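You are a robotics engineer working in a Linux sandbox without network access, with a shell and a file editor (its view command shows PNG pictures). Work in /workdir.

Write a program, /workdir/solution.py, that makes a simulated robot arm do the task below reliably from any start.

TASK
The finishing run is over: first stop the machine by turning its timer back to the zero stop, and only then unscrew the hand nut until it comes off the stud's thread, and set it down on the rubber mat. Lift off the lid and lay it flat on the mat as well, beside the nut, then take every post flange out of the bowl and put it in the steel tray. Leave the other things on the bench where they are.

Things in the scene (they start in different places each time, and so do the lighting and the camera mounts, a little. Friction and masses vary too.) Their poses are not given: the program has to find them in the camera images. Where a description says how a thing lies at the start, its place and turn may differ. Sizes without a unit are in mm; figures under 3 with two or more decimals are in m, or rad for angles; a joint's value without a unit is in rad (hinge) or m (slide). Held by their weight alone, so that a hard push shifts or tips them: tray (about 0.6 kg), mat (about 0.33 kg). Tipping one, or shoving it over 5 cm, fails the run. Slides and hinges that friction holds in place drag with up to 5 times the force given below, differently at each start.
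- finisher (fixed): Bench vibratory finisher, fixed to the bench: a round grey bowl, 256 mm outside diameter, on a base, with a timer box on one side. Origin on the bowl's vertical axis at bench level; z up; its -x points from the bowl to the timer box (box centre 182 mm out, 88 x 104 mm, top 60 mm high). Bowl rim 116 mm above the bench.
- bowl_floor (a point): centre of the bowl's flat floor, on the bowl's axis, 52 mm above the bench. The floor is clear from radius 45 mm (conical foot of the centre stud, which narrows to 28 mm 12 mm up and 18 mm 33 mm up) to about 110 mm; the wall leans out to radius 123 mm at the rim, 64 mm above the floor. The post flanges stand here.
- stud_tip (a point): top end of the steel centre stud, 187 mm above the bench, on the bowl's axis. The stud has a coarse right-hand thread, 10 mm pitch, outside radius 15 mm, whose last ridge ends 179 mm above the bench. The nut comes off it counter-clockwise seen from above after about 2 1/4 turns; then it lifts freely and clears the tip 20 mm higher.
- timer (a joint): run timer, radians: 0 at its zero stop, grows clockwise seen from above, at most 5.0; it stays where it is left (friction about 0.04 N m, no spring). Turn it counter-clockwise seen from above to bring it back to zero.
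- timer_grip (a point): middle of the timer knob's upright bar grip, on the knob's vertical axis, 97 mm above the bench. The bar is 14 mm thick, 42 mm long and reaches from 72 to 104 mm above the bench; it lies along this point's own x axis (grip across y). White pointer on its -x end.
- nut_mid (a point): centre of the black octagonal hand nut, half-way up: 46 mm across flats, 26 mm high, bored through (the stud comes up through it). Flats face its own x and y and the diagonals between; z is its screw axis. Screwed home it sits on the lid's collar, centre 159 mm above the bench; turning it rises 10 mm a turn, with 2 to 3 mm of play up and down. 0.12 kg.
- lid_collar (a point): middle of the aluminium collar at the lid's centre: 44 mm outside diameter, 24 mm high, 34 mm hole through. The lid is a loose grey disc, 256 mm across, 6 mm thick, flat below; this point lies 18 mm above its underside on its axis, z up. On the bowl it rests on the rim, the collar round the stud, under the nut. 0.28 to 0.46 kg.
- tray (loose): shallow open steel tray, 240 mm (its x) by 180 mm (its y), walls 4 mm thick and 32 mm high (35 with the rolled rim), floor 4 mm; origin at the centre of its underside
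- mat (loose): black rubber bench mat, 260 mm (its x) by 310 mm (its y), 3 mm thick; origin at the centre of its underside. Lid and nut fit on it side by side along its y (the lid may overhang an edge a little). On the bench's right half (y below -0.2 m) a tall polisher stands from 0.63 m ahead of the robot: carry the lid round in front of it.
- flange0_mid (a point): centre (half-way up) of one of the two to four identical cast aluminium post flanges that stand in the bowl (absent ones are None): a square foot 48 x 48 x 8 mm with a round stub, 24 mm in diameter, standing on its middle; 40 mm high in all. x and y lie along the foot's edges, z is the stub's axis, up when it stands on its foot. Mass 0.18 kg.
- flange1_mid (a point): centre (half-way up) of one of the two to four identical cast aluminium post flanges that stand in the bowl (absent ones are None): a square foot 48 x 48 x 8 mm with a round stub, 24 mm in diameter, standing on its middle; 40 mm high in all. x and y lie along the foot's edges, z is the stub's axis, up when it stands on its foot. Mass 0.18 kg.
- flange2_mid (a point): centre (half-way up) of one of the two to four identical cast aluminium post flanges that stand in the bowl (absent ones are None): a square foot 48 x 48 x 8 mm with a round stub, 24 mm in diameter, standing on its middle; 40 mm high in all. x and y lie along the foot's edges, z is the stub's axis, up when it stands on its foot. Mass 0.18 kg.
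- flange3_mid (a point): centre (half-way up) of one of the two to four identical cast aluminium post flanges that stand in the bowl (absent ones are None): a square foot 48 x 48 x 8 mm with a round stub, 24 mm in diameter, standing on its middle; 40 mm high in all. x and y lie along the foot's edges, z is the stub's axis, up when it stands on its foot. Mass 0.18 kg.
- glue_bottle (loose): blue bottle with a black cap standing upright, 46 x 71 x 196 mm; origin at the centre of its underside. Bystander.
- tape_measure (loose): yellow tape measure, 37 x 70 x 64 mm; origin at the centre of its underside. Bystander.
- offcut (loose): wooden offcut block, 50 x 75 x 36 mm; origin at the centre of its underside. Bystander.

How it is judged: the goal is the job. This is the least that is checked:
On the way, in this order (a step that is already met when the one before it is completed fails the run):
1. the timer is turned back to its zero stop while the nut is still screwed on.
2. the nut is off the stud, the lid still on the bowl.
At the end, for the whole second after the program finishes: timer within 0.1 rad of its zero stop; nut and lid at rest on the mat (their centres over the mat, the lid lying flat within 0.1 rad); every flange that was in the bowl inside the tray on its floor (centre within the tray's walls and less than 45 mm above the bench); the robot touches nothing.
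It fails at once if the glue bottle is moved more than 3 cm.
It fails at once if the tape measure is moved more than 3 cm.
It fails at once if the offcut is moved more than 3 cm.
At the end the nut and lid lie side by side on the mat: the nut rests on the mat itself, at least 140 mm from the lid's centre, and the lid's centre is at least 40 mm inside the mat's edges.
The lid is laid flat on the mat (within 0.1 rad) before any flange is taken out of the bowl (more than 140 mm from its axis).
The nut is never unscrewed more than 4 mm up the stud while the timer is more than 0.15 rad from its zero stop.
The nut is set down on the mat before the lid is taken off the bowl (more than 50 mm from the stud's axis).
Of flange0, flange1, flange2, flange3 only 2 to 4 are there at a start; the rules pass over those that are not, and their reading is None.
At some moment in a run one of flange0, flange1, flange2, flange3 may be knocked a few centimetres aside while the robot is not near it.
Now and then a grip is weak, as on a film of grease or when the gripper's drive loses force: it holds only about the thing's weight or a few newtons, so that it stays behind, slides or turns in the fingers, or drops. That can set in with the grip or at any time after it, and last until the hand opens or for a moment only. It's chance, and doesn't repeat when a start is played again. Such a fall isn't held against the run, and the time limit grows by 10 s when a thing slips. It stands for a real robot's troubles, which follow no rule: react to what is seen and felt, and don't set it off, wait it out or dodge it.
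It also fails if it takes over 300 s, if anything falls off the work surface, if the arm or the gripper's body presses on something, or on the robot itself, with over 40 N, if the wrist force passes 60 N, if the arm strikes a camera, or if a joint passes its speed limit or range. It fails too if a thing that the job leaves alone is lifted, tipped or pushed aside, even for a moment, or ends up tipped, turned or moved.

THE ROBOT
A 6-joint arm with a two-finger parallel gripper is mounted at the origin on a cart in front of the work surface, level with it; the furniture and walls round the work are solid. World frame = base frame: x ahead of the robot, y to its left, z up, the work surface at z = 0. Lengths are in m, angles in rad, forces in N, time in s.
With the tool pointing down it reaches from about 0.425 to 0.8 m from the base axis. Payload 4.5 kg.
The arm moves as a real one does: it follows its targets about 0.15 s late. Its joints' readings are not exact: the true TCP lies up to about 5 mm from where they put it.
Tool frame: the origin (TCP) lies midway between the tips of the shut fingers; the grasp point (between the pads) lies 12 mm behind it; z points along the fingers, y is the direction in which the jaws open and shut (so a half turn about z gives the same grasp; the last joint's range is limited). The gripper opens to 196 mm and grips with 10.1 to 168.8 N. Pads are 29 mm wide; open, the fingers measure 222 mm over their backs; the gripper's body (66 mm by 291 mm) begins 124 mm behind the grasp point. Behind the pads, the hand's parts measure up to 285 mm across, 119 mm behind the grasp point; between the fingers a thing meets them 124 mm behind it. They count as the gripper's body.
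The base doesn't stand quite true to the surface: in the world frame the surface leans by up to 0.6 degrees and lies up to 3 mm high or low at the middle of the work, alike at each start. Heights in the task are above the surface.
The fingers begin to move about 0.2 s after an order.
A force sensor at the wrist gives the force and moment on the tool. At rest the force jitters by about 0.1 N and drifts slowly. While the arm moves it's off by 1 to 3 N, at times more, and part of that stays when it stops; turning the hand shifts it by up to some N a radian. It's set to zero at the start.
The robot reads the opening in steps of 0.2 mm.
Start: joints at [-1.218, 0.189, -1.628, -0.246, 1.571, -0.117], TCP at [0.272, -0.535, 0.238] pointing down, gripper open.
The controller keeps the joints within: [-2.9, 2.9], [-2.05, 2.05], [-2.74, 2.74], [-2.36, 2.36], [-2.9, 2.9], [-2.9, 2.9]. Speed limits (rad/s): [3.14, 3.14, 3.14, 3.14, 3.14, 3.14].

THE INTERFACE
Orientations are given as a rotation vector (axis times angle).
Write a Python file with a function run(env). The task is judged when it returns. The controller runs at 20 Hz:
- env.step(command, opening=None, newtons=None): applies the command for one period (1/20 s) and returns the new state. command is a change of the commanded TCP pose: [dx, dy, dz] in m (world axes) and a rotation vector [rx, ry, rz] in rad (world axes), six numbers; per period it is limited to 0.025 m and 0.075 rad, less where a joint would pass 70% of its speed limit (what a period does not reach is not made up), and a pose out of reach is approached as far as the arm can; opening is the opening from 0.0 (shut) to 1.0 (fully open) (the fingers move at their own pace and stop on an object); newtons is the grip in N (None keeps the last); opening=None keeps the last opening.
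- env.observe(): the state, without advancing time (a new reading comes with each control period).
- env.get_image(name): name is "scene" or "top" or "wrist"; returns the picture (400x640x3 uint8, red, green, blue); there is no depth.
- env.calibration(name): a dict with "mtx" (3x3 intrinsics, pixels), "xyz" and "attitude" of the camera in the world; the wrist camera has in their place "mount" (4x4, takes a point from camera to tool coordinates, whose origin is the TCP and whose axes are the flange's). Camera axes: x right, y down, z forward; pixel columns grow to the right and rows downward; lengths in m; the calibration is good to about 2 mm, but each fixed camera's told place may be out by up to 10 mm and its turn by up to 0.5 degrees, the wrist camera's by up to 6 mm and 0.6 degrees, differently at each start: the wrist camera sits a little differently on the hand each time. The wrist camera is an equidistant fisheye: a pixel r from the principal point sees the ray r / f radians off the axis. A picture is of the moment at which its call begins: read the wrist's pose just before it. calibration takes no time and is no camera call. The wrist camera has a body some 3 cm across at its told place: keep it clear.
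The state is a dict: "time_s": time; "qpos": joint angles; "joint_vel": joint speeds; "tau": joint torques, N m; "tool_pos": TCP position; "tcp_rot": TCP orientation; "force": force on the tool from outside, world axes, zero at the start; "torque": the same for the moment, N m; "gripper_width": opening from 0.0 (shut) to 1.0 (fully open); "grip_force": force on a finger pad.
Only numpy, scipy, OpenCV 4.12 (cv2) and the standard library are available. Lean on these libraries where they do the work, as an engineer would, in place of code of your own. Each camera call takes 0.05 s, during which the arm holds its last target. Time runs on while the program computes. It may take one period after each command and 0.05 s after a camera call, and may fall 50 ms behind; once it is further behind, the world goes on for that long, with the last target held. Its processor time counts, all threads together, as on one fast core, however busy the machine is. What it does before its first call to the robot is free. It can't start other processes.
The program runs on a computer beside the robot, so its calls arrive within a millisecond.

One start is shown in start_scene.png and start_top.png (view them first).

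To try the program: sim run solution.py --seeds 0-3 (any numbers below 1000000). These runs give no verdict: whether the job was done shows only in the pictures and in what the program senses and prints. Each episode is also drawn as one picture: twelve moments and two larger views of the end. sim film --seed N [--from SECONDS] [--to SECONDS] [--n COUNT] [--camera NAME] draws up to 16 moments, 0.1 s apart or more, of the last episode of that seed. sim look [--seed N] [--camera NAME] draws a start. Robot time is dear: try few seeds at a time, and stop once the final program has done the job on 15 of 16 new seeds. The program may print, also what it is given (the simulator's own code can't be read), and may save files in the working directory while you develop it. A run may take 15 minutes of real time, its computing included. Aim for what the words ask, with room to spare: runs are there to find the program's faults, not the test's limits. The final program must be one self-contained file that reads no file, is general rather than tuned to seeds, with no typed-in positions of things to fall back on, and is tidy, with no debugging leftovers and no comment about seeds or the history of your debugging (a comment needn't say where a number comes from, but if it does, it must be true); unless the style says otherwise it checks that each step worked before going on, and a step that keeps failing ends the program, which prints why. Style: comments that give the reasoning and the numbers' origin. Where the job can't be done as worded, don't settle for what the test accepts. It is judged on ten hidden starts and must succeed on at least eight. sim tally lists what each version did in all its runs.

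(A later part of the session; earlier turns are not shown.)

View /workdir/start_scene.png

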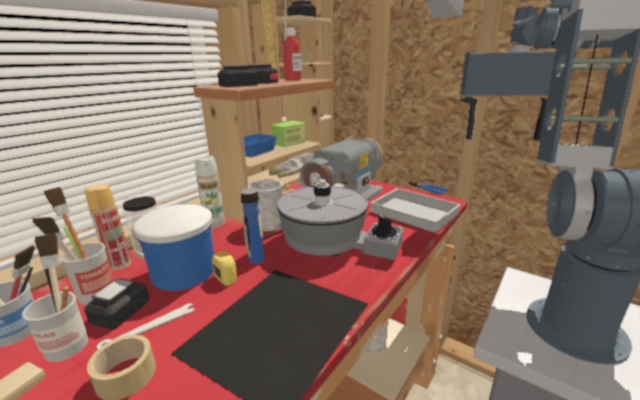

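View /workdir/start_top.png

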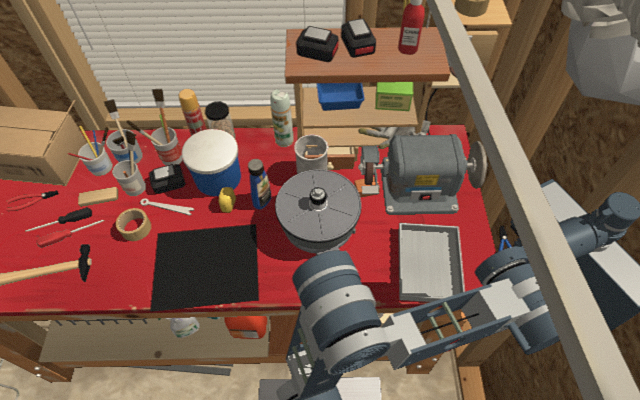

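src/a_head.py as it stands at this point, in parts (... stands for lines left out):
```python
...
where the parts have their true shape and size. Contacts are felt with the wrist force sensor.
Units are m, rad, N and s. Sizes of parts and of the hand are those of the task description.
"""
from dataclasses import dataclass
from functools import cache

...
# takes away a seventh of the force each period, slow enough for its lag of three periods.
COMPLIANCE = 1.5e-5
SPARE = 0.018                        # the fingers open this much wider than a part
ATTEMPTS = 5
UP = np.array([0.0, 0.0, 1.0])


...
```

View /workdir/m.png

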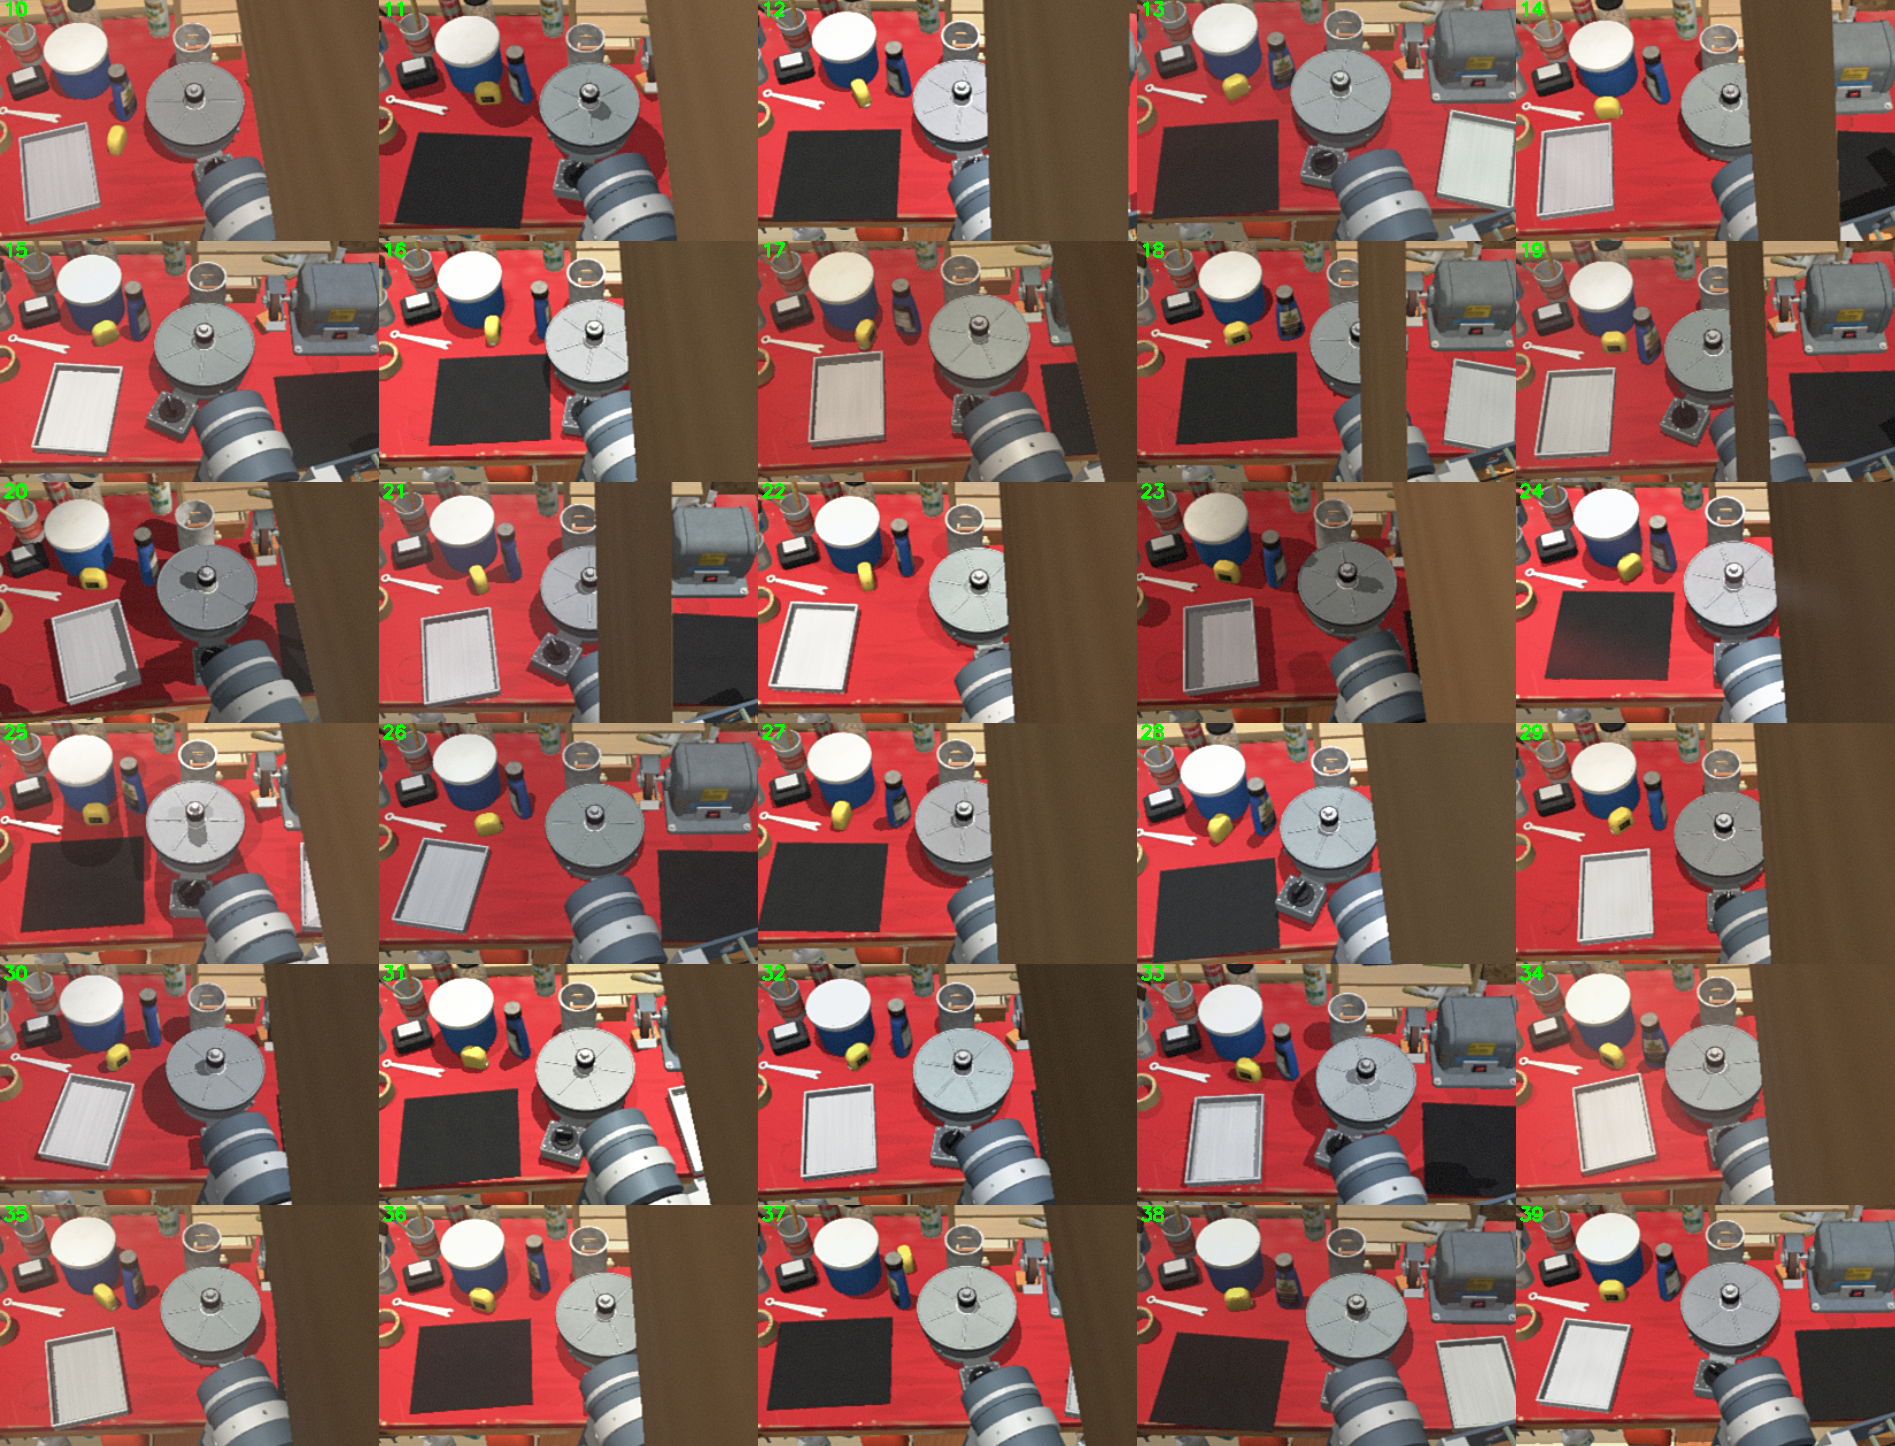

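```bash
cd /workdir; python3 - <<'E'
s=open('src/c_parts.py').read()
a=s.index('@dataclass(eq=False)');b=s.index('def circle_edge')
s=s[:a]+'''@dataclass
class Grip:
    width: float                # size of the part between the pads
    z: float                    # height of the TCP above the part's support
    turns: tuple = ANY_TURN     # yaws of the hand, relative to the part
    leeway: float = 0.011       # how far off the pads' middle the part may be
    along: float = 0.0          # place of the grip on the part's x axis


@dataclass(eq=False)
class Shape:
    """A part in one of its resting poses: its edges as seen from above, and how to grip it."""
    edges: np.ndarray           # rows of x, y, z and the direction (x, y) in which it gets lighter there
    period: float               # the turn after which it looks the same; 0 if it is round
    least: float                # score that counts as found, set between those of true and false matches
    grips: tuple = ()           # the best first
    radius: float = 0.025       # the room it takes up at the height of the fingers
    top: float = FOOT
    lying: bool = False         # on its side, where its plain outline is more easily mistaken
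    signal: object = brightness


@dataclass(eq=False)
class Part:
    """A shape found at xy on a support at height z."""
    shape: Shape
    xy: np.ndarray
    z: float
    turn: float = 0.0
    score: float = 1.0


'''+s[b:]
s=s.replace("ACROSS = (0.0, np.pi)                            # and for one that is gripped along its y only","ACROSS = (0.0, np.pi)                            # for jaws that shut along the part's y\nALONG = (np.pi / 2, -np.pi / 2)                  # and along its x")
s=s.replace("0.5, STUB_D, 0.022, radius","0.5, (Grip(STUB_D, 0.022),), radius")
s=s.replace("0.66, STUB_D, lift + grip[2] - 0.007, ACROSS, radius","0.66, (Grip(STUB_D, lift + grip[2] - 0.007, ACROSS),), radius")
s=s.replace("    return Shape(np.vstack(edges), 2 * np.pi, 0.66, FOOT, 0.022, ACROSS, lying=True)","""    # In a tight spot the foot's upper edge is pinched instead, above the stub.
    grips = Grip(FOOT, 0.022, ACROSS), Grip(FOOT_H + 0.002, 0.037, ALONG, 0.026, point(FOOT_H / 2, 0, 0.018)[0])
    return Shape(np.vstack(edges), 2 * np.pi, 0.66, grips, lying=True)""")
s=s.replace('''    return Shape(np.c_[at(outline, 0.033), normals], np.pi, 0.66, NUT_FLATS, 0.010, ACROSS, leeway=0.02,
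                 lying=True, signal=not_black)''','''    grips = Grip(NUT_FLATS, 0.010, ACROSS, 0.02), Grip(NUT_H, 0.010, ALONG, 0.025)
    return Shape(np.c_[at(outline, 0.033), normals], np.pi, 0.66, grips, lying=True, signal=not_black)''')
s=s.replace("0, 0.7, NUT_FLATS, 0.005, leeway=0.015, top","0, 0.7, (Grip(NUT_FLATS, 0.005, leeway=0.015),), top")
open('src/c_parts.py','w').write(s)

s=open('src/e_job.py').read()
a=s.index('    def pick(');b=s.index('    def route')
s=s[:a]+'''    def pick(self, part, others=()):
        """Grip a loose part; returns the grip that holds it, or None."""
        def plan(grip, turns, shift, spare):
            xy = part.xy + grip.along * unit(part.turn) + shift * unit(part.turn + turns[0])
            tcp = at(xy, part.z + grip.z)
            yaw, room = self.best_yaw(tcp, np.add(part.turn, turns), grip.width + spare, others)
            return min(room, 0.005) - abs(shift) / 8, tcp, yaw, grip, spare

        plans = [plan(part.shape.grips[0], part.shape.grips[0].turns, 0.0, SPARE)]
        if plans[0][0] < 0.003:
            # A tight spot: open less, and try every grip, also with the edges of the pads.
            plans += [plan(grip, (turn, turn + np.pi), shift, 0.012) for grip in part.shape.grips
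                      for turn in grip.turns[:len(grip.turns) // 2] for shift in np.linspace(-1, 1, 7) * grip.leeway]
        room, tcp, yaw, grip, spare = max(plans, key=lambda item: item[0])
        print('DBG pick',self.arm.state['time_s'],part.xy,part.z,part.score,yaw,room,tcp[:2]-part.xy,grip.width)
        # The fingers feel their way down from above the bowl where they may brush it, and from
        # above the 64 mm tape measure anywhere on the bench.
        feel = max(0.03, self.bench + (LID_TOP_Z + 0.008 if room < 0.003 else 0.07) - tcp[2])
        if self.grasp(tcp, yaw, grip.width, 60, spare, feel):
            self.bumps = []
            return replace(grip, z=self.arm.position[2] - part.z)
        if self.miss == "empty" and part.shape.lying:
            self.phantoms.append(part.xy)
        elif self.miss == "bumped":
            finger = (grip.width + spare + FINGER_THICK) / 2 * unit(yaw + np.pi / 2)
            self.bumps += [tcp[:2] + finger, tcp[:2] - finger]
        return None

'''+s[b:]
s=s.replace('''        if arm.lower(tcp[2], tare, force=5.0, speed=0.016) is not None:
            self.miss = "bumped"
        elif abs(''','''        contact = arm.lower(tcp[2], tare, force=5.0, speed=0.016)
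        if contact is not None:
            arm.step(0.001 * UP)
        # Stopped up to 10 mm short, the pads still reach the part.
        if contact is not None and contact > tcp[2] + 0.01:
            self.miss = "bumped"
        elif abs(''')
s=s.replace("np.radians(108)","np.radians(112)")
s=s.replace("def deliver(self, goal, grip_z, width, carry_z, others=()):","def deliver(self, goal, grip, carry_z, others=(), feel=SLIDE):")
s=s.replace('''        tcp = goal + grip_z * UP
''','''        tcp, width, carry_z = goal + grip.z * UP, grip.width, carry_z + grip.z
''').replace("self.bench + carry_z + grip_z, width","self.bench + carry_z, width").replace("goal[:2], carry_z + grip_z)","goal[:2], carry_z)").replace("            return self.set_down(tcp, width)\n","            return self.set_down(tcp, width, feel)\n")
s=s.replace("def set_down(self, tcp, width):","def set_down(self, tcp, width, feel=SLIDE):").replace("        # The search starts 22 mm early, for the part may have slid down in the fingers.\n","").replace("tcp[2] + 0.022, arm","tcp[2] + feel, arm")
s=s.replace('''        self.release(width + SPARE)
        return held''','''            held = not arm.lost(width)
        self.release(width + SPARE)
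        return held''')
s=s.replace('''            if nut is None:
                grip_z, width, held = max(self.unscrew_nut(), 0), NUT_FLATS, True
            else:
                grip_z, width, held = nut.shape.grip_z, nut.shape.width, self.pick(nut)
            delivered = held and self.deliver(at(spot, self.bench + MAT_Z), grip_z, width, RIM_Z + 0.03)
''','''            grip = self.pick(nut) if nut else self.unscrew_nut()
            delivered = grip and self.deliver(at(spot, self.bench + MAT_Z), grip, RIM_Z + 0.03)
''').replace("                return z - underside","                return Grip(NUT_FLATS, max(z - underside, 0))").replace("returns the TCP's height above its underside.","returns that grip.")
a=s.index('    def flanges_in_tray');b=s.index('    def free_spot')
s=s[:a]+'''    def flanges_in_tray(self):
        """Those on their feet; on its side a flange hardly shows against the steel."""
        self.arm.open(0.06, wait=False)
        view = self.look_down_on(self.tray[0] - (0.025, 0))
        upright = [shape for shape in FLANGES if not shape.lying]
        return distinct(part for part in find_parts([view], upright, self.tray[0], 0.125, self.bench + TRAY_FLOOR_Z)
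                        if self.in_tray(part.xy, 0.01))

'''+s[b:]
a=s.index('    def unload');b=s.index('def run(env)')
s=s[:a]+'''    def unload(self):
        """Move flanges until the bowl is seen empty; returns how many of those counted are not accounted for."""
        standing, lying = [], []      # in the tray: as last seen, and as set down on their sides
        total, unseen, misses, lost_at = 2, 0, 0, self.axis
        while misses <= ATTEMPTS + 1:
            flanges = self.flanges_in_bowl()
            placed = distinct(standing + lying)
            # Only upright flanges are certain enough to raise the count.
            total = max(total, sum(part.shape is FLANGES[0] for part in flanges + placed))
            missing = total - len(flanges) - len(placed)
            print('DBG bowl',self.arm.state['time_s'],[(FLANGES.index(p.shape),round(float(p.score),2)) for p in flanges],'tray',[(FLANGES.index(p.shape),round(float(p.score),2)) for p in placed],total)
            if missing > unseen:
                stray = self.search(FLANGES, [lost_at, *self.landing_places(self.tray[0])], False, flanges + placed)
                flanges, unseen = ([stray], unseen) if stray else (flanges, missing)
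            if not flanges:
                return max(missing, 0)
            flange = flanges[len(self.bumps) // 2 % len(flanges)]
            grip = self.pick(flange, [other for other in flanges if other is not flange])
            if not grip:
                misses += 1
                continue
            goal = at(self.free_spot(placed), self.bench + TRAY_FLOOR_Z)
            # A flange that is nowhere to be seen may be lying in the tray, right under this one.
            if self.deliver(goal, grip, RIM_Z + 0.025, placed, SLIDE + FOOT * bool(unseen)) and flange.shape.lying:
                lying.append(Part(flange.shape, goal[:2], goal[2], score=0.0))
            lost_at = self.arm.position[:2]
            standing = self.flanges_in_tray()
            misses += len(distinct(standing + lying)) <= len(placed)
        raise Failure("a flange could not be brought to the tray")


'''+s[b:]
s=s.replace('''        job.unload()
''','''        unseen = job.unload()
''').replace('''        print("Done.")''','''        if unseen:
            raise Failure(f"{unseen} flange(s) not found again after a fall, perhaps lying in the tray")
        print("Done.")''')
# search over several places
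s=s.replace("def search(self, shapes, place, lid_on, known=()):","def search(self, shapes, places, lid_on, known=()):").replace("A part near `place`,","A part near one of the places,")
s=s.replace('''        for part in matches(place, 0.15, 0.1)[:3]:
            # Slanting views and the hand's shadow spoil matches and make false ones, so any but a
            # near-perfect match is looked at again from straight above.
            for confirmed in [part] if part.score > 0.9 else matches(part.xy, 0.02, 0.0):
                return confirmed
''','''        for place in places:
            for part in matches(place, 0.15, 0.06)[:2]:
                # Slanting views and the hand's shadow spoil matches and make false ones, so any but
                # a near-perfect match is looked at again from straight above.
                confirmed = [part] if part.score > 0.9 else matches(part.xy, 0.02, 0.0)
                if confirmed:
                    return confirmed[0]
''')
a=s.index('    def find_nut(');b=s.index('    def put_nut_on_mat')
s=s[:a]+s[b:]
s=s.replace("self.find_nut(*places, *self.landing_places(self.mat[0]))","self.search(NUTS, [*places, *self.landing_places(self.mat[0])], True)").replace("self.find_nut(nut.xy, *self.landing_places(self.mat[0]))","self.search(NUTS, [nut.xy, *self.landing_places(self.mat[0])], True)")
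open('src/e_job.py','w').write(s)
s=open('src/a_head.py').read()
s=s.replace("import dataclass","import dataclass, replace").replace("ATTEMPTS = 5\n","SLIDE = 0.022                        # a held part can have slid this far down the pads\nATTEMPTS = 5\n")
open('src/a_head.py','w').write(s)
E
. ./f.sh; sh mk.sh; cat src/e_job.py; mkinj 1 "{'fl':(2,.078,.125)}"; sim run dev2.py --seeds 5,8 | grep -v 'stroke\|DBG dial\|DBG mat\|DBG tray\|DBG nut 9\|lid fits' | cut -c1-200 > out.txt
```

```bash
cd /workdir; cat out.txt
```

```text
# ---------------------------------------------------------------------------- the job

class Job:
    def __init__(self, env):
        self.arm = Arm(env)
        self.bench = 0.0              # height of the bench as the arm reads it
        self.axis = self.knob = None  # of the bowl and of the timer knob
        self.mat = self.tray = None   # centre and turn
        self.nut_turns = 0.0
        self.miss = None              # how the last failed grasp ended: bumped, empty or poor
        self.bumps = []               # where the fingers met something unseen while picking
        self.phantoms = []            # where they shut on nothing though a fallen part seemed to be there

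    # ---- shared moves

    def go_over(self, xy, z, yaw):
        """Rise clear of the stud and the bottle, cross over, and come down to z above the bench."""
        arm = self.arm
        clear = self.bench + max(z, 0.21)
        if np.linalg.norm(xy - arm.position[:2]) > 0.002 or abs(yaw - arm.yaw) > 0.01:
            arm.rise(self.bench + 0.21)
            arm.move(at(xy, clear), yaw=yaw, speed=0.4)
        arm.move(at(xy, self.bench + z))

    def look_down_on(self, xy, z=0.21, yaw=0.0):
        """Picture from straight above xy, with the TCP at z above the bench."""
        self.go_over(xy - turned(self.arm.camera.mount[:2, 3] * (1, -1), yaw), z, yaw)
        return self.arm.look()

    def read(self, reader, xy, z):
        """reader(view) from above xy; if glare or a shadow defeats it, from a little to one side."""
        for offset in ((0, 0), (-0.02, 0.02), (-0.02, -0.02)):
            try:
                return reader(self.look_down_on(xy + offset, z))
            except Failure as failure:
                reason = failure
        raise reason

    def in_tray(self, xy, margin=0.0):
        return np.all(np.abs(turned(xy - self.tray[0], -self.tray[1])) < np.divide(TRAY_SIZE, 2) - margin)

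    def search(self, shapes, places, lid_on, known=()):
        """A part near one of the places, other than the known ones, on whatever it may have fallen on; or None."""
        def out(xy):
            return np.linalg.norm(xy - self.axis)

        def open_bench(xy):
            return (np.linalg.norm(xy) > 0.39 and xy[0] < self.axis[0] + 0.1 and out(xy) > 0.12
                    and np.linalg.norm(xy - self.knob) > 0.06 and (lid_on or not self.in_tray(xy)))

        def matches(centre, half, slack):
            view = self.look_down_on(centre - (0.02 if slack else 0, 0), 0.23)
            found = distinct(part for z, bears in supports
                             for part in find_parts([view], shapes, centre, half, self.bench + z, slack)
                             if bears(part.xy))
            print('DBG search',self.arm.state['time_s'],centre,[(n.xy,round(float(n.z),3),shapes.index(n.shape),round(float(n.score),2)) for n in found[:4]])
            return [part for part in found if all(np.linalg.norm(part.xy - xy) > 0.02 for xy in ignored)]

        ignored = [part.xy for part in known] + self.phantoms
        supports = [(MAT_Z / 2, open_bench),
                    (DIAL_Z, lambda xy: 0.035 < np.linalg.norm(xy - self.knob) < 0.07 and out(xy) > LID_R)]
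        if lid_on:
            supports += [(LID_TOP_Z, lambda xy: 0.035 < out(xy) < LID_R)]
        else:
            supports += [(RIM_Z, lambda xy: 0.11 < out(xy) < 0.135),
                         (TRAY_RIM_Z, lambda xy: self.in_tray(xy, -0.008) and not self.in_tray(xy, 0.008))]
        self.arm.open(0.12, wait=False)
        for place in places:
            for part in matches(place, 0.15, 0.06)[:2]:
                # Slanting views and the hand's shadow spoil matches and make false ones, so any but
                # a near-perfect match is looked at again from straight above.
                confirmed = [part] if part.score > 0.9 else matches(part.xy, 0.02, 0.0)
                if confirmed:
                    return confirmed[0]
        return None

    def landing_places(self, goal):
        """Places whose surroundings cover where a part dropped on its way to goal can roll, likeliest first."""
        flank = np.array([-0.02, 0.18 * np.sign(goal[1] - self.axis[1])])
        return self.axis + flank, self.knob, goal, self.axis + flank * (1, -1)

    def obstacles(self, parts=()):
        """What the hand must keep off, as upright posts: rows of x, y, radius and top."""
        def posts(xy, radius, top):
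            xy = np.reshape(xy, (-1, 2))
            return np.c_[xy, np.tile((radius, self.bench + top), (len(xy), 1))]

        circle = unit(np.linspace(0, 2 * np.pi, 90, endpoint=False))
        back = grid((POLISHER_X + 0.12, 0.0), (0.12, 0.6), 0.03).reshape(-1, 2)
        box = self.knob + turned(grid((0, 0), (0.04, 0.048), 0.008), bearing(self.knob - self.axis))
        return np.vstack([
            posts(self.axis, 0.018, STUD_TIP_Z), posts(self.axis + 0.121 * circle, 0.007, RIM_Z),
            posts(self.knob, 0.021, BAR_TOP_Z), posts(box, 0.004, DIAL_Z),
            posts(self.tray[0] + turned(rectangle(TRAY_SIZE, 20)[0], self.tray[1]), 0.005, TRAY_RIM_Z),
            posts(back[back[:, 1] < POLISHER_Y], 0.0, 0.3),
            # The back of the bench is cluttered, and the bottle may stand anywhere there.
            posts(back[np.linalg.norm(back - self.axis, axis=1) > LID_R + 0.02], 0.0, BOTTLE_H),
            posts(self.bumps, 0.0, RIM_Z),
            *(posts(part.xy, part.shape.radius, part.z - self.bench + part.shape.top) for part in parts)])

    def best_yaw(self, tcp, turns, opening, parts=()):
        """Of the hand's possible yaws at tcp, the one with the most room; returns it and that room."""
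        low, high = self.arm.yaw_range(tcp)
        yaws = low + (np.asarray(turns) - low) % (2 * np.pi)
        posts = self.obstacles(parts)
        finger = (opening + FINGER_THICK) / 2
        # Centre, size and height above the TCP of the two fingers, the body and the camera.
        boxes = [((0, side * finger), (PAD_WIDTH, FINGER_THICK), 0.0) for side in (-1, 1)]
        boxes += [((0, 0), BODY_SIZE, FINGER_LENGTH),
                  (self.arm.camera.mount[:2, 3] * (1, -1), (0.04, 0.04), -self.arm.camera.mount[2, 3] - 0.02)]
        options = []
        for yaw in yaws[yaws < high]:
            local = turned(posts[:, :2] - tcp[:2], -yaw)
            rooms = []
            for centre, size, bottom in boxes:
                beyond = np.abs(local - centre) - np.divide(size, 2)
                beside = np.linalg.norm(np.maximum(beyond, 0), axis=1) + np.minimum(beyond.max(1), 0) - posts[:, 2]
                rooms.append(np.maximum(beside, tcp[2] + bottom - posts[:, 3]).min())
            # 15 mm of room is plenty; among such yaws the one nearest to the viewing yaw, 0, is quickest.
            options.append((np.sum(np.minimum(np.subtract(rooms, 0.015), 0) ** 2) + 2e-6 * abs(yaw), yaw, min(rooms)))
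        return min(options)[1:]

    def grasp(self, tcp, yaw, width, newtons, spare=SPARE, feel=0.03):
        """Come down round a part, feeling the way for the last `feel`, and grip it.

        True if a thing of the right width is firmly held.
        """
        arm = self.arm
        arm.open(width + spare, wait=False)
        self.go_over(tcp[:2], tcp[2] - self.bench + feel, yaw)
        arm.open(width + spare)
        tare = arm.tare()
        contact = arm.lower(tcp[2], tare, force=5.0, speed=0.016)
        if contact is not None:
            arm.step(0.001 * UP)
        # Stopped up to 10 mm short, the pads still reach the part.
        if contact is not None and contact > tcp[2] + 0.01:
            self.miss = "bumped"
        elif abs(arm.grip(newtons, tare) - width) > 0.0045 or arm.weak():
            self.miss = "empty" if arm.width < 0.004 else "poor"
        else:
            return True
        print('DBG grasp failed',arm.state['time_s'],arm.position-tcp,arm.width,arm.state['grip_force'])
        self.release(width + spare)
        return False

    def release(self, opening):
        self.arm.open(opening)
        self.arm.rise(self.arm.position[2] + 0.04, speed=0.15)

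    def lift(self, z, width, speed, aside=(0.0, 0.0)):
        """Raise the held part to TCP height z, yielding sideways, and shift it `aside` over the first 60 mm.

        If it jams or the grip fails, put it back and let go, rather than carry it off, and return False.
        """
        arm = self.arm
        start, rise = arm.position.copy(), 0.0
        while arm.position[2] < z:
            # The heaviest part, the lid, weighs 4.5 N.
            if arm.lost(width) or arm.weak() or np.linalg.norm((arm.wrench - arm.free_wrench)[:3]) > 18:
                print('DBG lift failed',arm.state['time_s'],arm.position-start,arm.width,arm.state['grip_force'],arm.wrench-arm.free_wrench)
                self.set_down(at(arm.position[:2], start[2]), width)
                return False
            rise = min(rise + 0.0003, speed * DT)      # a slow start, in case it is caught on something
            slant = np.divide(aside, 0.06) * (arm.position[2] < start[2] + 0.06)
            arm.step(arm.give(arm.free_wrench, vertical=False) + rise * at(slant, 1.0))
        return True

    def carry(self, waypoints, yaw, width, speed=0.25):
        """Move the held part; false, with the arm stopped, as soon as the fingers shut past its width."""
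        arm = self.arm
        return arm.move(*waypoints, yaw=yaw, speed=speed, watch=lambda: arm.lost(width))

    def set_down(self, tcp, width, feel=SLIDE):
        """Lower the held part until it stands, which should be at tcp, and let go; false if it was lost."""
        arm = self.arm
        above = at(tcp[:2], min(tcp[2] + feel, arm.position[2]))
        held = self.carry([above], None, width, speed=0.2)
        if held:
            c=arm.lower(tcp[2] - 0.012, arm.tare(), force=3.5, speed=0.009)
            print('DBG set down',arm.state['time_s'],c and c-tcp[2],arm.width)
            held = not arm.lost(width)
        self.release(width + SPARE)
        return held

    # ---- steps

    def survey(self):
        """Find the finisher, the mat and the tray, and calibrate the camera and the bench's height."""
        arm = self.arm
        overviews = []
        for heading in (-0.7, 0.7, 0.0):
            arc = np.linspace(bearing(arm.position), heading, 5)[1:]
            arm.move(*at(0.5 * unit(arc), 0.32), yaw=0.0, speed=0.4)
            overviews.append(arm.look())
        axis = find_finisher(overviews[-1])
        views = overviews[-1:]
        for yaw in (1.6, -1.6, 0.0):
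            arm.move(at(axis - 0.03 * unit(yaw), 0.22), yaw=yaw)
            views.append(arm.look())
        told = arm.camera.mount
        axis = calibrate(arm.camera, views, axis, LID_TOP_Z)

        # Pictures cannot tell a low bench from a high camera, so the stud's tip is touched.
        arm.open(0.0, wait=False)
        arm.move(at(axis, STUD_TIP_Z + 0.014))
        arm.open(0.0)
        tip = arm.lower(STUD_TIP_Z - 0.014, arm.tare(), force=3.0, speed=0.008)
        if tip is None:
            raise Failure("the stud's tip is not where the camera puts it")
        self.bench = tip - STUD_TIP_Z
        arm.rise(self.bench + 0.21)
        arm.camera.mount = told
        self.axis = calibrate(arm.camera, views, axis, self.bench + LID_TOP_Z)
        print('DBG',self.bench,self.axis,arm.camera.mount[:3,3])
        self.knob = find_dial(views, self.axis, self.bench)
        self.mat = find_rectangle(overviews[:2], self.bench + MAT_Z, MAT_SIZE, True, "mat")
        self.tray = find_rectangle(overviews[:2], self.bench + TRAY_RIM_Z, TRAY_SIZE, False, "tray")

    def stop_timer(self, felt_stop=False):
        """Turn the knob until its stop is felt and the pointer is seen to point away from the bowl."""
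        arm = self.arm
        for _ in range(ATTEMPTS + 2):
            arm.open(0.06, wait=False)
            self.knob, pointer = self.read(lambda view: read_timer(view, self.knob, self.bench), self.knob, 0.14)
            # The timer spans 0 to 5 rad, so the angle is wrapped in the middle of the unused gap.
            left = (bearing(self.knob - self.axis) - pointer + 0.6) % (2 * np.pi) - 0.6
            print('DBG timer',arm.state['time_s'],self.knob,left,felt_stop)
            if abs(left) < (0.08 if felt_stop else 0.02):
                return
            low, high = arm.yaw_range(self.knob)
            start = low + (pointer - low) % np.pi
            arm.move(at(self.knob, arm.position[2]), yaw=start)
            if not self.grasp(at(self.knob, self.bench + BAR_BOTTOM_Z + 0.008), start, BAR_THICK, 25):
                continue
            tare = arm.free_wrench
            felt_stop = False
            while arm.yaw < min(start + left + 0.2, high) and not felt_stop:
                # Creep up to the stop, which shows as a torque of twice the largest friction, 0.2 N m.
                rate = np.clip(3 * (start + left - 0.08 - arm.yaw), 0.15, 1.3)
                arm.step(arm.give(tare), rate * DT)
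                felt_stop = arm.wrench[5] - tare[5] < -0.4
            if felt_stop:
                arm.step(turn=arm.true_yaw - arm.yaw)
            arm.settle()
            self.release(BAR_THICK + SPARE)
        raise Failure("the timer will not go back to zero")

    def turn_nut(self, end):
        """Turn the gripped nut up its thread to yaw `end`; true once it has been lifted off the stud."""
        arm = self.arm
        tare, start, stalled = arm.free_wrench, arm.position[2], 0
        while arm.position[2] < self.bench + STUD_TIP_Z + 0.024:
            turn = np.clip(end - arm.yaw, 0, 1.4 * DT)
            self.nut_turns += turn / (2 * np.pi)
            rise = PITCH * turn / (2 * np.pi)
            pull = tare[2] - arm.wrench[2]
            free = arm.position[2] > start + 0.02
            if self.nut_turns > NUT_TURNS - 0.1:
                # Near the thread's end, pull gently: the nut comes up as soon as it is free.
                rise += (0.0015 if free else 0.0004) * np.clip((6 - pull) / 3, 0, 1)
                stalled += turn < 1e-6 and pull > 5
            else:
                stalled += 10 * (turn < 1e-6)
            if stalled >= 10 or arm.lost(NUT_FLATS) or (arm.weak() and not free):
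                return False
            arm.step(arm.give(tare) + rise * UP, turn)
        return True

    def unscrew_nut(self):
        """Ends with the nut in the hand above the stud; returns that grip."""
        arm = self.arm
        flat = None
        for _ in range(ATTEMPTS + 4):
            # However far the nut has really come, a grip between these heights finds it.
            risen = min(self.nut_turns, NUT_TURNS) * PITCH
            underside = self.bench + NUT_Z - NUT_H / 2 + risen
            z = min(underside + 0.005, self.bench + 0.164)
            if flat is None:
                centre, flat = self.read(lambda view: read_nut(view, self.axis, underside + NUT_H), self.axis, 0.21)
                low, high = arm.yaw_range(centre)
                start = low + (flat - low) % (np.pi / 4)
                if not self.grasp(at(centre, z), start, NUT_FLATS, 50):
                    flat = None
                    continue
            else:
                arm.move(at(arm.position[:2], z), yaw=start)
                if abs(arm.grip(50, arm.tare()) - NUT_FLATS) > 0.0045:
                    self.release(NUT_FLATS + SPARE)
                    flat = None
                    continue
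            # Strokes of whole eighths of a turn leave two flats facing the next grip.
            eighths = (high - start) // (np.pi / 4)
            last = self.nut_turns + (high - start) / (2 * np.pi) > NUT_TURNS
            end = high if last else start + eighths * np.pi / 4
            if self.turn_nut(end):
                print('DBG nut off',arm.state['time_s'],self.nut_turns,arm.width,z-underside)
                return Grip(NUT_FLATS, max(z - underside, 0))
            print('DBG stroke',arm.state['time_s'],self.nut_turns,arm.width,arm.wrench-arm.free_wrench)
            arm.settle()
            if last or arm.yaw < end - 0.01 or abs(arm.width - NUT_FLATS) > 0.001:
                flat = None
            arm.open(NUT_FLATS + SPARE)
        raise Failure("the nut will not come off the stud")

    def on_mat(self, x, outward):
        """A point of the mat: x along its short side, `outward` along its long side away from the bowl."""
        centre, turn = self.mat
        return centre + turned((x, outward * np.sign(unit(turn + np.pi / 2) @ (centre - self.axis))), turn)

    def pick(self, part, others=()):
        """Grip a loose part; returns the grip that holds it, or None."""
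        def plan(grip, turns, shift, spare):
            xy = part.xy + grip.along * unit(part.turn) + shift * unit(part.turn + turns[0])
            tcp = at(xy, part.z + grip.z)
            yaw, room = self.best_yaw(tcp, np.add(part.turn, turns), grip.width + spare, others)
            return min(room, 0.005) - abs(shift) / 8, tcp, yaw, grip, spare

        plans = [plan(part.shape.grips[0], part.shape.grips[0].turns, 0.0, SPARE)]
        if plans[0][0] < 0.003:
            # A tight spot: open less, and try every grip, also with the edges of the pads.
            plans += [plan(grip, (turn, turn + np.pi), shift, 0.012) for grip in part.shape.grips
                      for turn in grip.turns[:len(grip.turns) // 2] for shift in np.linspace(-1, 1, 7) * grip.leeway]
        room, tcp, yaw, grip, spare = max(plans, key=lambda item: item[0])
        print('DBG pick',self.arm.state['time_s'],part.xy,part.z,part.score,yaw,room,tcp[:2]-part.xy,grip.width)
        # The fingers feel their way down from above the bowl where they may brush it, and from
        # above the 64 mm tape measure anywhere on the bench.
        feel = max(0.03, self.bench + (LID_TOP_Z + 0.008 if room < 0.003 else 0.07) - tcp[2])
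        if self.grasp(tcp, yaw, grip.width, 60, spare, feel):
            self.bumps = []
            return replace(grip, z=self.arm.position[2] - part.z)
        if self.miss == "empty" and part.shape.lying:
            self.phantoms.append(part.xy)
        elif self.miss == "bumped":
            finger = (grip.width + spare + FINGER_THICK) / 2 * unit(yaw + np.pi / 2)
            self.bumps += [tcp[:2] + finger, tcp[:2] - finger]
        return None

    def route(self, goal, z):
        """Waypoints at height z from the hand to goal: round the stud, and out at the bowl's side.

        The bottle and the polisher stand beside its back half, and the timer box in front.
        """
        start, z = self.arm.position, self.bench + z
        way_out = np.sign(goal[1] - self.axis[1]) * np.radians(112)
        gate = at(self.axis + 0.18 * unit(way_out), z)
        offset = start[:2] - self.axis
        radius, swing = np.linalg.norm(offset), wrap(way_out - bearing(offset))
        if radius < 0.02:
            # Straight off the stud: get well clear of its tip before coming down.
            return [at(self.axis + 0.055 * unit(way_out), start[2]), at(self.axis + 0.11 * unit(way_out), z), gate, at(goal, z)]
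        points = [at(start[:2], z)]
        if radius > 0.11 and abs(swing) < 1.0:
            return points + [at(goal, z)]
        # 75 mm from the axis, a flange's corners pass the stud with 25 mm to spare.
        arc = bearing(offset) + np.sign(swing) * np.arange(0.2, abs(swing) - 0.2, 0.2)
        return points + list(at(self.axis + 0.075 * unit(arc), z)) + [gate, at(goal, z)]

    def deliver(self, goal, grip, carry_z, others=(), feel=SLIDE):
        """Take the held part to goal, a point of its support; false if it was lost on the way."""
        tcp, width, carry_z = goal + grip.z * UP, grip.width, carry_z + grip.z
        yaw, _ = self.best_yaw(tcp, ANY_TURN, width + SPARE, others)
        # A part that has fallen beside the bowl is drawn out from under the leaning wall as it rises.
        offset = self.arm.position[:2] - self.axis
        radius = np.linalg.norm(offset)
        aside = offset / radius * max(LID_R + 0.045 - radius, 0) * (self.arm.position[2] < self.bench + FLOOR_Z)
        if not self.lift(self.bench + carry_z, width, 0.05 if aside.any() else 0.1, aside):
            return False
        if self.carry(self.route(goal[:2], carry_z), yaw, width):
            return self.set_down(tcp, width, feel)
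        print('DBG lost',self.arm.state['time_s'],self.arm.position)
        self.release(width + SPARE)
        return False

    def put_nut_on_mat(self, nut=None):
        """Fetch the nut from the stud, or from where it lies; returns it as seen on the mat."""
        # 40 mm inside the mat's inner edge, and off its middle to leave the lid more room.
        spot = self.on_mat(-0.06, 0.04 - MAT_SIZE[1] / 2)
        for _ in range(ATTEMPTS):
            grip = self.pick(nut) if nut else self.unscrew_nut()
            delivered = grip and self.deliver(at(spot, self.bench + MAT_Z), grip, RIM_Z + 0.03)
            places = [spot] if delivered else [self.arm.position[:2], spot]
            nut = self.search(NUTS, [*places, *self.landing_places(self.mat[0])], True)
            if nut is not None and np.linalg.norm(nut.xy - spot) < 0.01:
                return nut
        raise Failure("the nut could not be set down on the mat")

    def find_lid(self, *places):
        self.arm.open(0.12, wait=False)
        for place in places:
            views = [self.look_down_on(place + (-0.02, side), 0.25) for side in (-0.035, 0.035)]
            found = find_loose_lid(views, place, self.bench, self.axis)
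            if found:
                return found
        return None

    def move_lid(self, top, slope, spot, nut):
        """Take the lid, whose collar's top and slope are given, to `spot` on the mat."""
        # A sloping collar is gripped across its slope, and its lid hangs lower on one side.
        tilt = np.linalg.norm(slope)
        turns = np.add(bearing(slope), ACROSS) if tilt > 0.15 else ANY_TURN
        tcp = top - at(0.01 * slope, 0.019 - PAD_WIDTH / 2 * np.tan(tilt))
        hang = COLLAR_TOP - 0.019 + LID_R * np.sin(tilt)      # from the TCP down to the lid's lowest point
        yaw, _ = self.best_yaw(tcp, turns, COLLAR_D + SPARE)
        goal = at(spot, self.bench + MAT_Z + hang)
        end_yaw, _ = self.best_yaw(goal, ANY_TURN, COLLAR_D + SPARE, [nut])
        # Let go on its low edge, a sloping lid falls flat a little uphill of the hand.
        goal[:2] += turned(slope, end_yaw - yaw) * 0.04
        near = np.linalg.norm(tcp[:2] - spot) < 0.1
        high = self.bench + hang + (NUT_FLATS + 0.015 if near else STUD_TIP_Z + 0.02)
        route = [at(goal[:2], high)]
        if tcp[0] > POLISHER_X - LID_R and not near:
            # Round in front of the polisher or, on the other side, the bottle.
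            route.insert(0, (POLISHER_X - LID_R - 0.015, tcp[1] + 0.3 * (spot[1] - tcp[1]), high))
        if self.grasp(tcp, yaw, COLLAR_D, 80) and self.lift(high, COLLAR_D, 0.04):
            if self.carry(route, end_yaw, COLLAR_D):
                self.set_down(goal, COLLAR_D)
            else:
                print('DBG lost',self.arm.state['time_s'],self.arm.position)
                self.release(COLLAR_D + SPARE)

    def put_lid_on_mat(self, nut):
        """Returns the lid's centre as seen on the mat."""
        # 171 mm from the nut's place, which leaves 18 mm between them and as much overhang.
        spot = self.on_mat(0.0, 0.045)
        top, slope = on_bowl = at(self.axis, self.bench + RIM_Z + COLLAR_TOP), np.zeros(2)
        for _ in range(ATTEMPTS):
            self.move_lid(top, slope, spot, nut)
            here = self.arm.position[:2]
            # A lid that never left the stud has dropped back round it.
            at_stud = np.linalg.norm(here - self.axis) < 0.03
            if at_stud and self.arm.position[2] < self.bench + STUD_TIP_Z + 0.04:
                continue
            found = self.find_lid(here) if at_stud else self.find_lid(here, spot, self.knob)
            print('DBG lid',self.arm.state['time_s'],found,spot)
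            if not (found or at_stud):
                raise Failure("the lid was dropped and cannot be found")
            top, slope = found or on_bowl
            # The height is the finer test of flatness: a slope of 0.06 rad raises the collar by 8 mm.
            if (np.linalg.norm(top[:2] - spot) < 0.012 and np.linalg.norm(slope) < 0.15
                    and top[2] < self.bench + MAT_Z + COLLAR_TOP + 0.008):
                return top[:2]
        raise Failure("the lid could not be laid on the mat")

    def check_nut(self, nut, lid):
        """A dropped lid may have knocked the nut aside; if so it is put back."""
        now = self.search(NUTS, [nut.xy, *self.landing_places(self.mat[0])], True)
        if now is None:
            raise Failure("the nut is no longer seen beside the lid")
        if np.linalg.norm(now.xy - nut.xy) > 0.015 or np.linalg.norm(now.xy - lid) < LID_R + NUT_FLATS / 2:
            self.put_nut_on_mat(now)

    def flanges_in_bowl(self):
        self.arm.open(0.06, wait=False)
        view = self.look_down_on(self.axis - (0.01, 0))
        return distinct(part for part in find_parts([view], FLANGES, self.axis, 0.105, self.bench + FLOOR_Z)
                        if 0.035 < np.linalg.norm(part.xy - self.axis) < 0.105
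                        and not (part.shape.lying and any(np.linalg.norm(part.xy - xy) < 0.01 for xy in self.phantoms)))

    def flanges_in_tray(self):
        """Those on their feet; on its side a flange hardly shows against the steel."""
        self.arm.open(0.06, wait=False)
        view = self.look_down_on(self.tray[0] - (0.025, 0))
        upright = [shape for shape in FLANGES if not shape.lying]
        return distinct(part for part in find_parts([view], upright, self.tray[0], 0.125, self.bench + TRAY_FLOOR_Z)
                        if self.in_tray(part.xy, 0.01))

    def free_spot(self, placed):
        """A place in the tray 75 mm or more from the flanges in it; the corners first, so that four fit."""
        local = grid((0, 0), (0.06, 0.04), 0.01).reshape(-1, 2)
        spots = self.tray[0] + turned(local, self.tray[1])
        room = np.min([np.full(len(spots), 0.075)] + [np.linalg.norm(spots - part.xy, axis=1) for part in placed], 0)
        return spots[np.argmax(room + 0.05 * np.abs(local).sum(1) - 0.001 * np.linalg.norm(spots - self.axis, axis=1))]

    def unload(self):
        """Move flanges until the bowl is seen empty; returns how many of those counted are not accounted for."""
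        standing, lying = [], []      # in the tray: as last seen, and as set down on their sides
        total, unseen, misses, lost_at = 2, 0, 0, self.axis
        while misses <= ATTEMPTS + 1:
            flanges = self.flanges_in_bowl()
            placed = distinct(standing + lying)
            # Only upright flanges are certain enough to raise the count.
            total = max(total, sum(part.shape is FLANGES[0] for part in flanges + placed))
            missing = total - len(flanges) - len(placed)
            print('DBG bowl',self.arm.state['time_s'],[(FLANGES.index(p.shape),round(float(p.score),2)) for p in flanges],'tray',[(FLANGES.index(p.shape),round(float(p.score),2)) for p in placed],total)
            if missing > unseen:
                stray = self.search(FLANGES, [lost_at, *self.landing_places(self.tray[0])], False, flanges + placed)
                flanges, unseen = ([stray], unseen) if stray else (flanges, missing)
            if not flanges:
                return max(missing, 0)
            flange = flanges[len(self.bumps) // 2 % len(flanges)]
            grip = self.pick(flange, [other for other in flanges if other is not flange])
            if not grip:
                misses += 1
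                continue
            goal = at(self.free_spot(placed), self.bench + TRAY_FLOOR_Z)
            # A flange that is nowhere to be seen may be lying in the tray, right under this one.
            if self.deliver(goal, grip, RIM_Z + 0.025, placed, SLIDE + FOOT * bool(unseen)) and flange.shape.lying:
                lying.append(Part(flange.shape, goal[:2], goal[2], score=0.0))
            lost_at = self.arm.position[:2]
            standing = self.flanges_in_tray()
            misses += len(distinct(standing + lying)) <= len(placed)
        raise Failure("a flange could not be brought to the tray")


def run(env):
    job = Job(env)
    try:
        job.survey()
        job.stop_timer()
        nut = job.put_nut_on_mat()
        lid = job.put_lid_on_mat(nut)
        job.check_nut(nut, lid)
        unseen = job.unload()
        job.stop_timer(felt_stop=True)      # in case something has fallen on the knob
        if unseen:
            raise Failure(f"{unseen} flange(s) not found again after a fall, perhaps lying in the tray")
        print("Done.")
    except Failure as failure:
        print(f"Stopped: {failure}.")
```

```text
seed 5: ran (147.47 s, 11.03 s of it while the program computed)
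  peaks (forces smoothed over 0.04 s; joint_speed as a share of its limit): {'wrist_N': 22.73, 'joint_speed': 0.51}
  printed:
    REC r652242
    PLAN {'fl': [np.float64(0.11223514568273635), np.float64(0.0835449306719357)]}
    DBG -0.004552375407061021 [0.6219 0.0203] [ 0.0747 -0.0144 -0.2485]
    DBG nut off 47.6917 2.3398712698659216 0.045723358778625954 0.0030000000000000304
    DBG set down 53.4917 0.005489455934061535 0.045723358778625954
    DBG search 56.1417 [ 0.4069 -0.2046] [(array([ 0.4069, -0.2046]), -0.003, 0, 0.98), (array([ 0.3589, -0.2841]), -0.003, 2, 0.63)]
    DBG set down 70.2 0.004264775799217076 0.04229410687022901
    DBG lid 74.05 (array([ 0.4583, -0.3674,  0.0317]), array([ 0.0036, -0.0015])) [ 0.4566 -0.3681]
    DBG search 76.0583 [ 0.4069 -0.2046] [(array([ 0.4069, -0.2046]), -0.003, 0, 0.98), (array([ 0.3664, -0.1806]), -0.003, 2, 0.66), (array([ 0.4534, -0.3546]), -0.003, 2, 0.63), (array([ 0.5239, -0.
    DBG bowl 77.9917 [(0, 0.94), (0, 0.91)] tray [] 2
    DBG pick 77.9917 [ 0.6669 -0.0517] 0.047447624592938976 0.9405058 -1.0471975511965974 0.005 [0. 0.] 0.024
    INJECT fl 85.9167 [0.59   0.1378 0.1584]
    DBG lost 86.4667 [0.5277 0.2546 0.1584]
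    DBG bowl 91.0417 [(0, 0.94)] tray [] 2
    DBG search 92.9 [0.5277 0.2546] [(array([0.6282, 0.1721]), -0.003, 3, 0.91)]
    DBG pick 92.9 [0.6282 0.1721] -0.003052375407061021 0.9118067 0.9162978572970224 -0.012712655332641164 [-0.0085 -0.0153] 0.01
    DBG grasp failed 98.075 [0.     0.     0.0777] 0.021909109414758272 5.8390898164361715
    DBG bowl 100.525 [(0, 0.92)] tray [] 2
    DBG search 102.3917 [0.5277 0.2546] [(array([0.6282, 0.1721]), -0.003, 3, 0.91)]
    DBG pick 102.3917 [0.6282 0.1721] -0.003052375407061021 0.90558165 0.9162978572970224 -0.012712655332641164 [-0.0085 -0.0153] 0.01
    DBG grasp failed 107.4583 [0.     0.     0.0777] 0.021909109414758272 5.8757986791897565
    DBG bowl 109.9083 [(0, 0.93)] tray [] 2
    DBG search 111.7417 [0.5277 0.2546] [(array([0.6282, 0.1721]), -0.003, 3, 0.91)]
    DBG pick 111.7417 [0.6282 0.1721] -0.003052375407061021 0.906595 0.9162978572970224 -0.012712655332641164 [-0.0085 -0.0153] 0.01
    DBG grasp failed 116.85 [0.     0.     0.0777] 0.021909109414758272 5.856289404910058
    DBG bowl 119.3 [(0, 0.92)] tray [] 2
    DBG search 121.15 [0.5277 0.2546] [(array([0.6282, 0.1721]), -0.003, 3, 0.91)]
    DBG pick 121.15 [0.6282 0.1721] -0.003052375407061021 0.90610784 0.9162978572970224 -0.012712655332641164 [-0.0085 -0.0153] 0.01
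    DBG grasp failed 126.475 [0.     0.     0.0777] 0.021909109414758272 5.855071626137942
    DBG bowl 128.925 [(0, 0.92)] tray [] 2
    DBG search 130.7833 [0.5277 0.2546] [(array([0.6282, 0.1721]), -0.003, 3, 0.91)]
    DBG pick 130.7833 [0.6282 0.1721] -0.003052375407061021 0.9086587 0.9162978572970224 -0.012712655332641164 [-0.0085 -0.0153] 0.01
    DBG grasp failed 136.0333 [0.     0.     0.0777] 0.021909109414758272 5.877709180349484
    DBG bowl 138.4833 [(0, 0.93)] tray [] 2
    DBG search 140.35 [0.5277 0.2546] [(array([0.6282, 0.1721]), -0.003, 3, 0.91)]
    DBG pick 140.35 [0.6282 0.1721] -0.003052375407061021 0.90739214 0.9162978572970224 -0.012712655332641164 [-0.0085 -0.0153] 0.01
    DBG grasp failed 145.575 [0.     0.     0.0777] 0.021909109414758272 5.882359173847362
    Stopped: a flange could not be brought to the tray.
seed 8: ran (168.92 s, 17.82 s of it while the program computed)
  peaks (forces smoothed over 0.04 s; joint_speed as a share of its limit): {'wrist_N': 31.44, 'joint_speed': 0.56}
  printed:
    REC r248324
    PLAN {'fl': [np.float64(0.11387307715929765), np.float64(0.11741921751779835)]}
    DBG -0.004507159196583926 [0.6199 0.0168] [ 0.0797 -0.0122 -0.2452]
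    DBG nut off 47.6 2.297529690211006 0.045723358778625954 0.0030000000000000304
    DBG set down 53.4 0.005559917269994178 0.045723358778625954
    DBG search 56.1 [ 0.4074 -0.2209] [(array([ 0.4074, -0.2209]), -0.003, 0, 0.98), (array([ 0.3564, -0.2029]), -0.003, 2, 0.7)]
    DBG set down 70.2667 0.004296159278980317 0.04210359287531806
    DBG lid 74.1667 (array([ 0.461 , -0.383 ,  0.0318]), array([0.0006, 0.0062])) [ 0.4587 -0.3839]
    DBG search 76.1583 [ 0.4074 -0.2209] [(array([ 0.4074, -0.2194]), -0.003, 0, 0.98), (array([ 0.3549, -0.2029]), -0.003, 2, 0.67), (array([ 0.4599, -0.3709]), -0.003, 2, 0.61)]
    DBG bowl 78.15 [(0, 0.98), (0, 0.95), (0, 0.89)] tray [] 3
    DBG pick 78.15 [ 0.5704 -0.0432] 0.04749284080341607 0.97629637 0.8726646259971651 0.005 [0. 0.] 0.024
    INJECT fl 85.775 [0.5637 0.1287 0.1585]
    DBG lost 86.325 [0.5622 0.2621 0.1585]
    DBG bowl 90.85 [(0, 0.94), (0, 0.91)] tray [] 3
    DBG search 92.7167 [0.5622 0.2621] [(array([0.5442, 0.1241]), 0.111, 4, 0.63)]
    DBG search 95.5333 [0.5442 0.1241] []
    DBG search 97.0083 [0.5999 0.1968] []
    DBG search 100.1417 [ 0.4389 -0.0022] [(array([0.5214, 0.0668]), 0.111, 4, 0.65), (array([0.4044, 0.0143]), 0.056, 4, 0.64), (array([ 0.4779, -0.0022]), 0.056, 4, 0.61)]
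    DBG search 102.9167 [0.5214 0.0668] []
    DBG search 104.5333 [0.4044 0.0143] []
    DBG search 106.6 [0.5012 0.3241] []
    DBG search 110.1917 [ 0.5999 -0.1632] []
    DBG pick 110.1917 [0.5569 0.0648] 0.04749284080341607 0.93985 -0.698131700797731 0.005 [0. 0.] 0.024
    INJECT fl 118.6417 [0.5628 0.1207 0.1585]
    DBG lost 119.1917 [0.5608 0.251  0.1585]
    DBG bowl 123.6583 [(0, 0.91)] tray [] 3
    DBG search 125.525 [0.5608 0.251 ] [(array([0.5563, 0.1505]), -0.003, 3, 0.95)]
    DBG pick 125.525 [0.5563 0.1505] -0.0030071591965839264 0.9533009 0.6544984694978719 -0.005694656054203216 [0.0222 0.0138] 0.01
    DBG grasp failed 130.6833 [0.     0.     0.0772] 0.021909109414758272 3.5398331010947004
    DBG bowl 132.9333 [(0, 0.91)] tray [] 3
    DBG search 134.7833 [0.5608 0.251 ] [(array([0.5563, 0.1505]), -0.003, 3, 0.95)]
    DBG pick 134.7833 [0.5563 0.1505] -0.0030071591965839264 0.95094323 0.6544984694978724 -0.007999999999999965 [0.0153 0.0085] 0.01
    DBG grasp failed 139.7583 [0.    0.    0.078] 0.021909109414758272 7.031573988742821
    DBG bowl 142.0083 [(0, 0.91)] tray [] 3
    DBG search 143.8667 [0.5608 0.251 ] [(array([0.5563, 0.1505]), -0.003, 3, 0.95)]
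    DBG pick 143.8667 [0.5563 0.1505] -0.0030071591965839264 0.9544065 0.6544984694978724 -0.00866666666666666 [0.0153 0.0085] 0.01
    DBG grasp failed 148.85 [0.    0.    0.078] 0.021909109414758272 6.968495855307992
    DBG bowl 151.1 [(0, 0.91)] tray [] 3
    DBG search 152.9583 [0.5608 0.251 ] [(array([0.5563, 0.1505]), -0.003, 3, 0.95)]
    DBG pick 152.9583 [0.5563 0.1505] -0.0030071591965839264 0.95050937 0.6544984694978724 -0.00866666666666666 [0.0153 0.0085] 0.01
    DBG grasp failed 157.9083 [0.    0.    0.078] 0.021909109414758272 7.076084139089289
    DBG bowl 160.1583 [(0, 0.9)] tray [] 3
    DBG search 162.0167 [0.5608 0.251 ] [(array([0.5563, 0.1505]), -0.003, 3, 0.95)]
    DBG pick 162.0167 [0.5563 0.1505] -0.0030071591965839264 0.9545459 0.6544984694978724 -0.00866666666666666 [0.0153 0.0085] 0.01
    DBG grasp failed 167.0167 [0.    0.    0.078] 0.021909109414758272 7.0416887890041835
    Stopped: a flange could not be brought to the tray.
seed 5 drawn, picture: /workdir/pics/film_27_5.png
seed 8 drawn, picture: /workdir/pics/film_27_8.png
2 run
```

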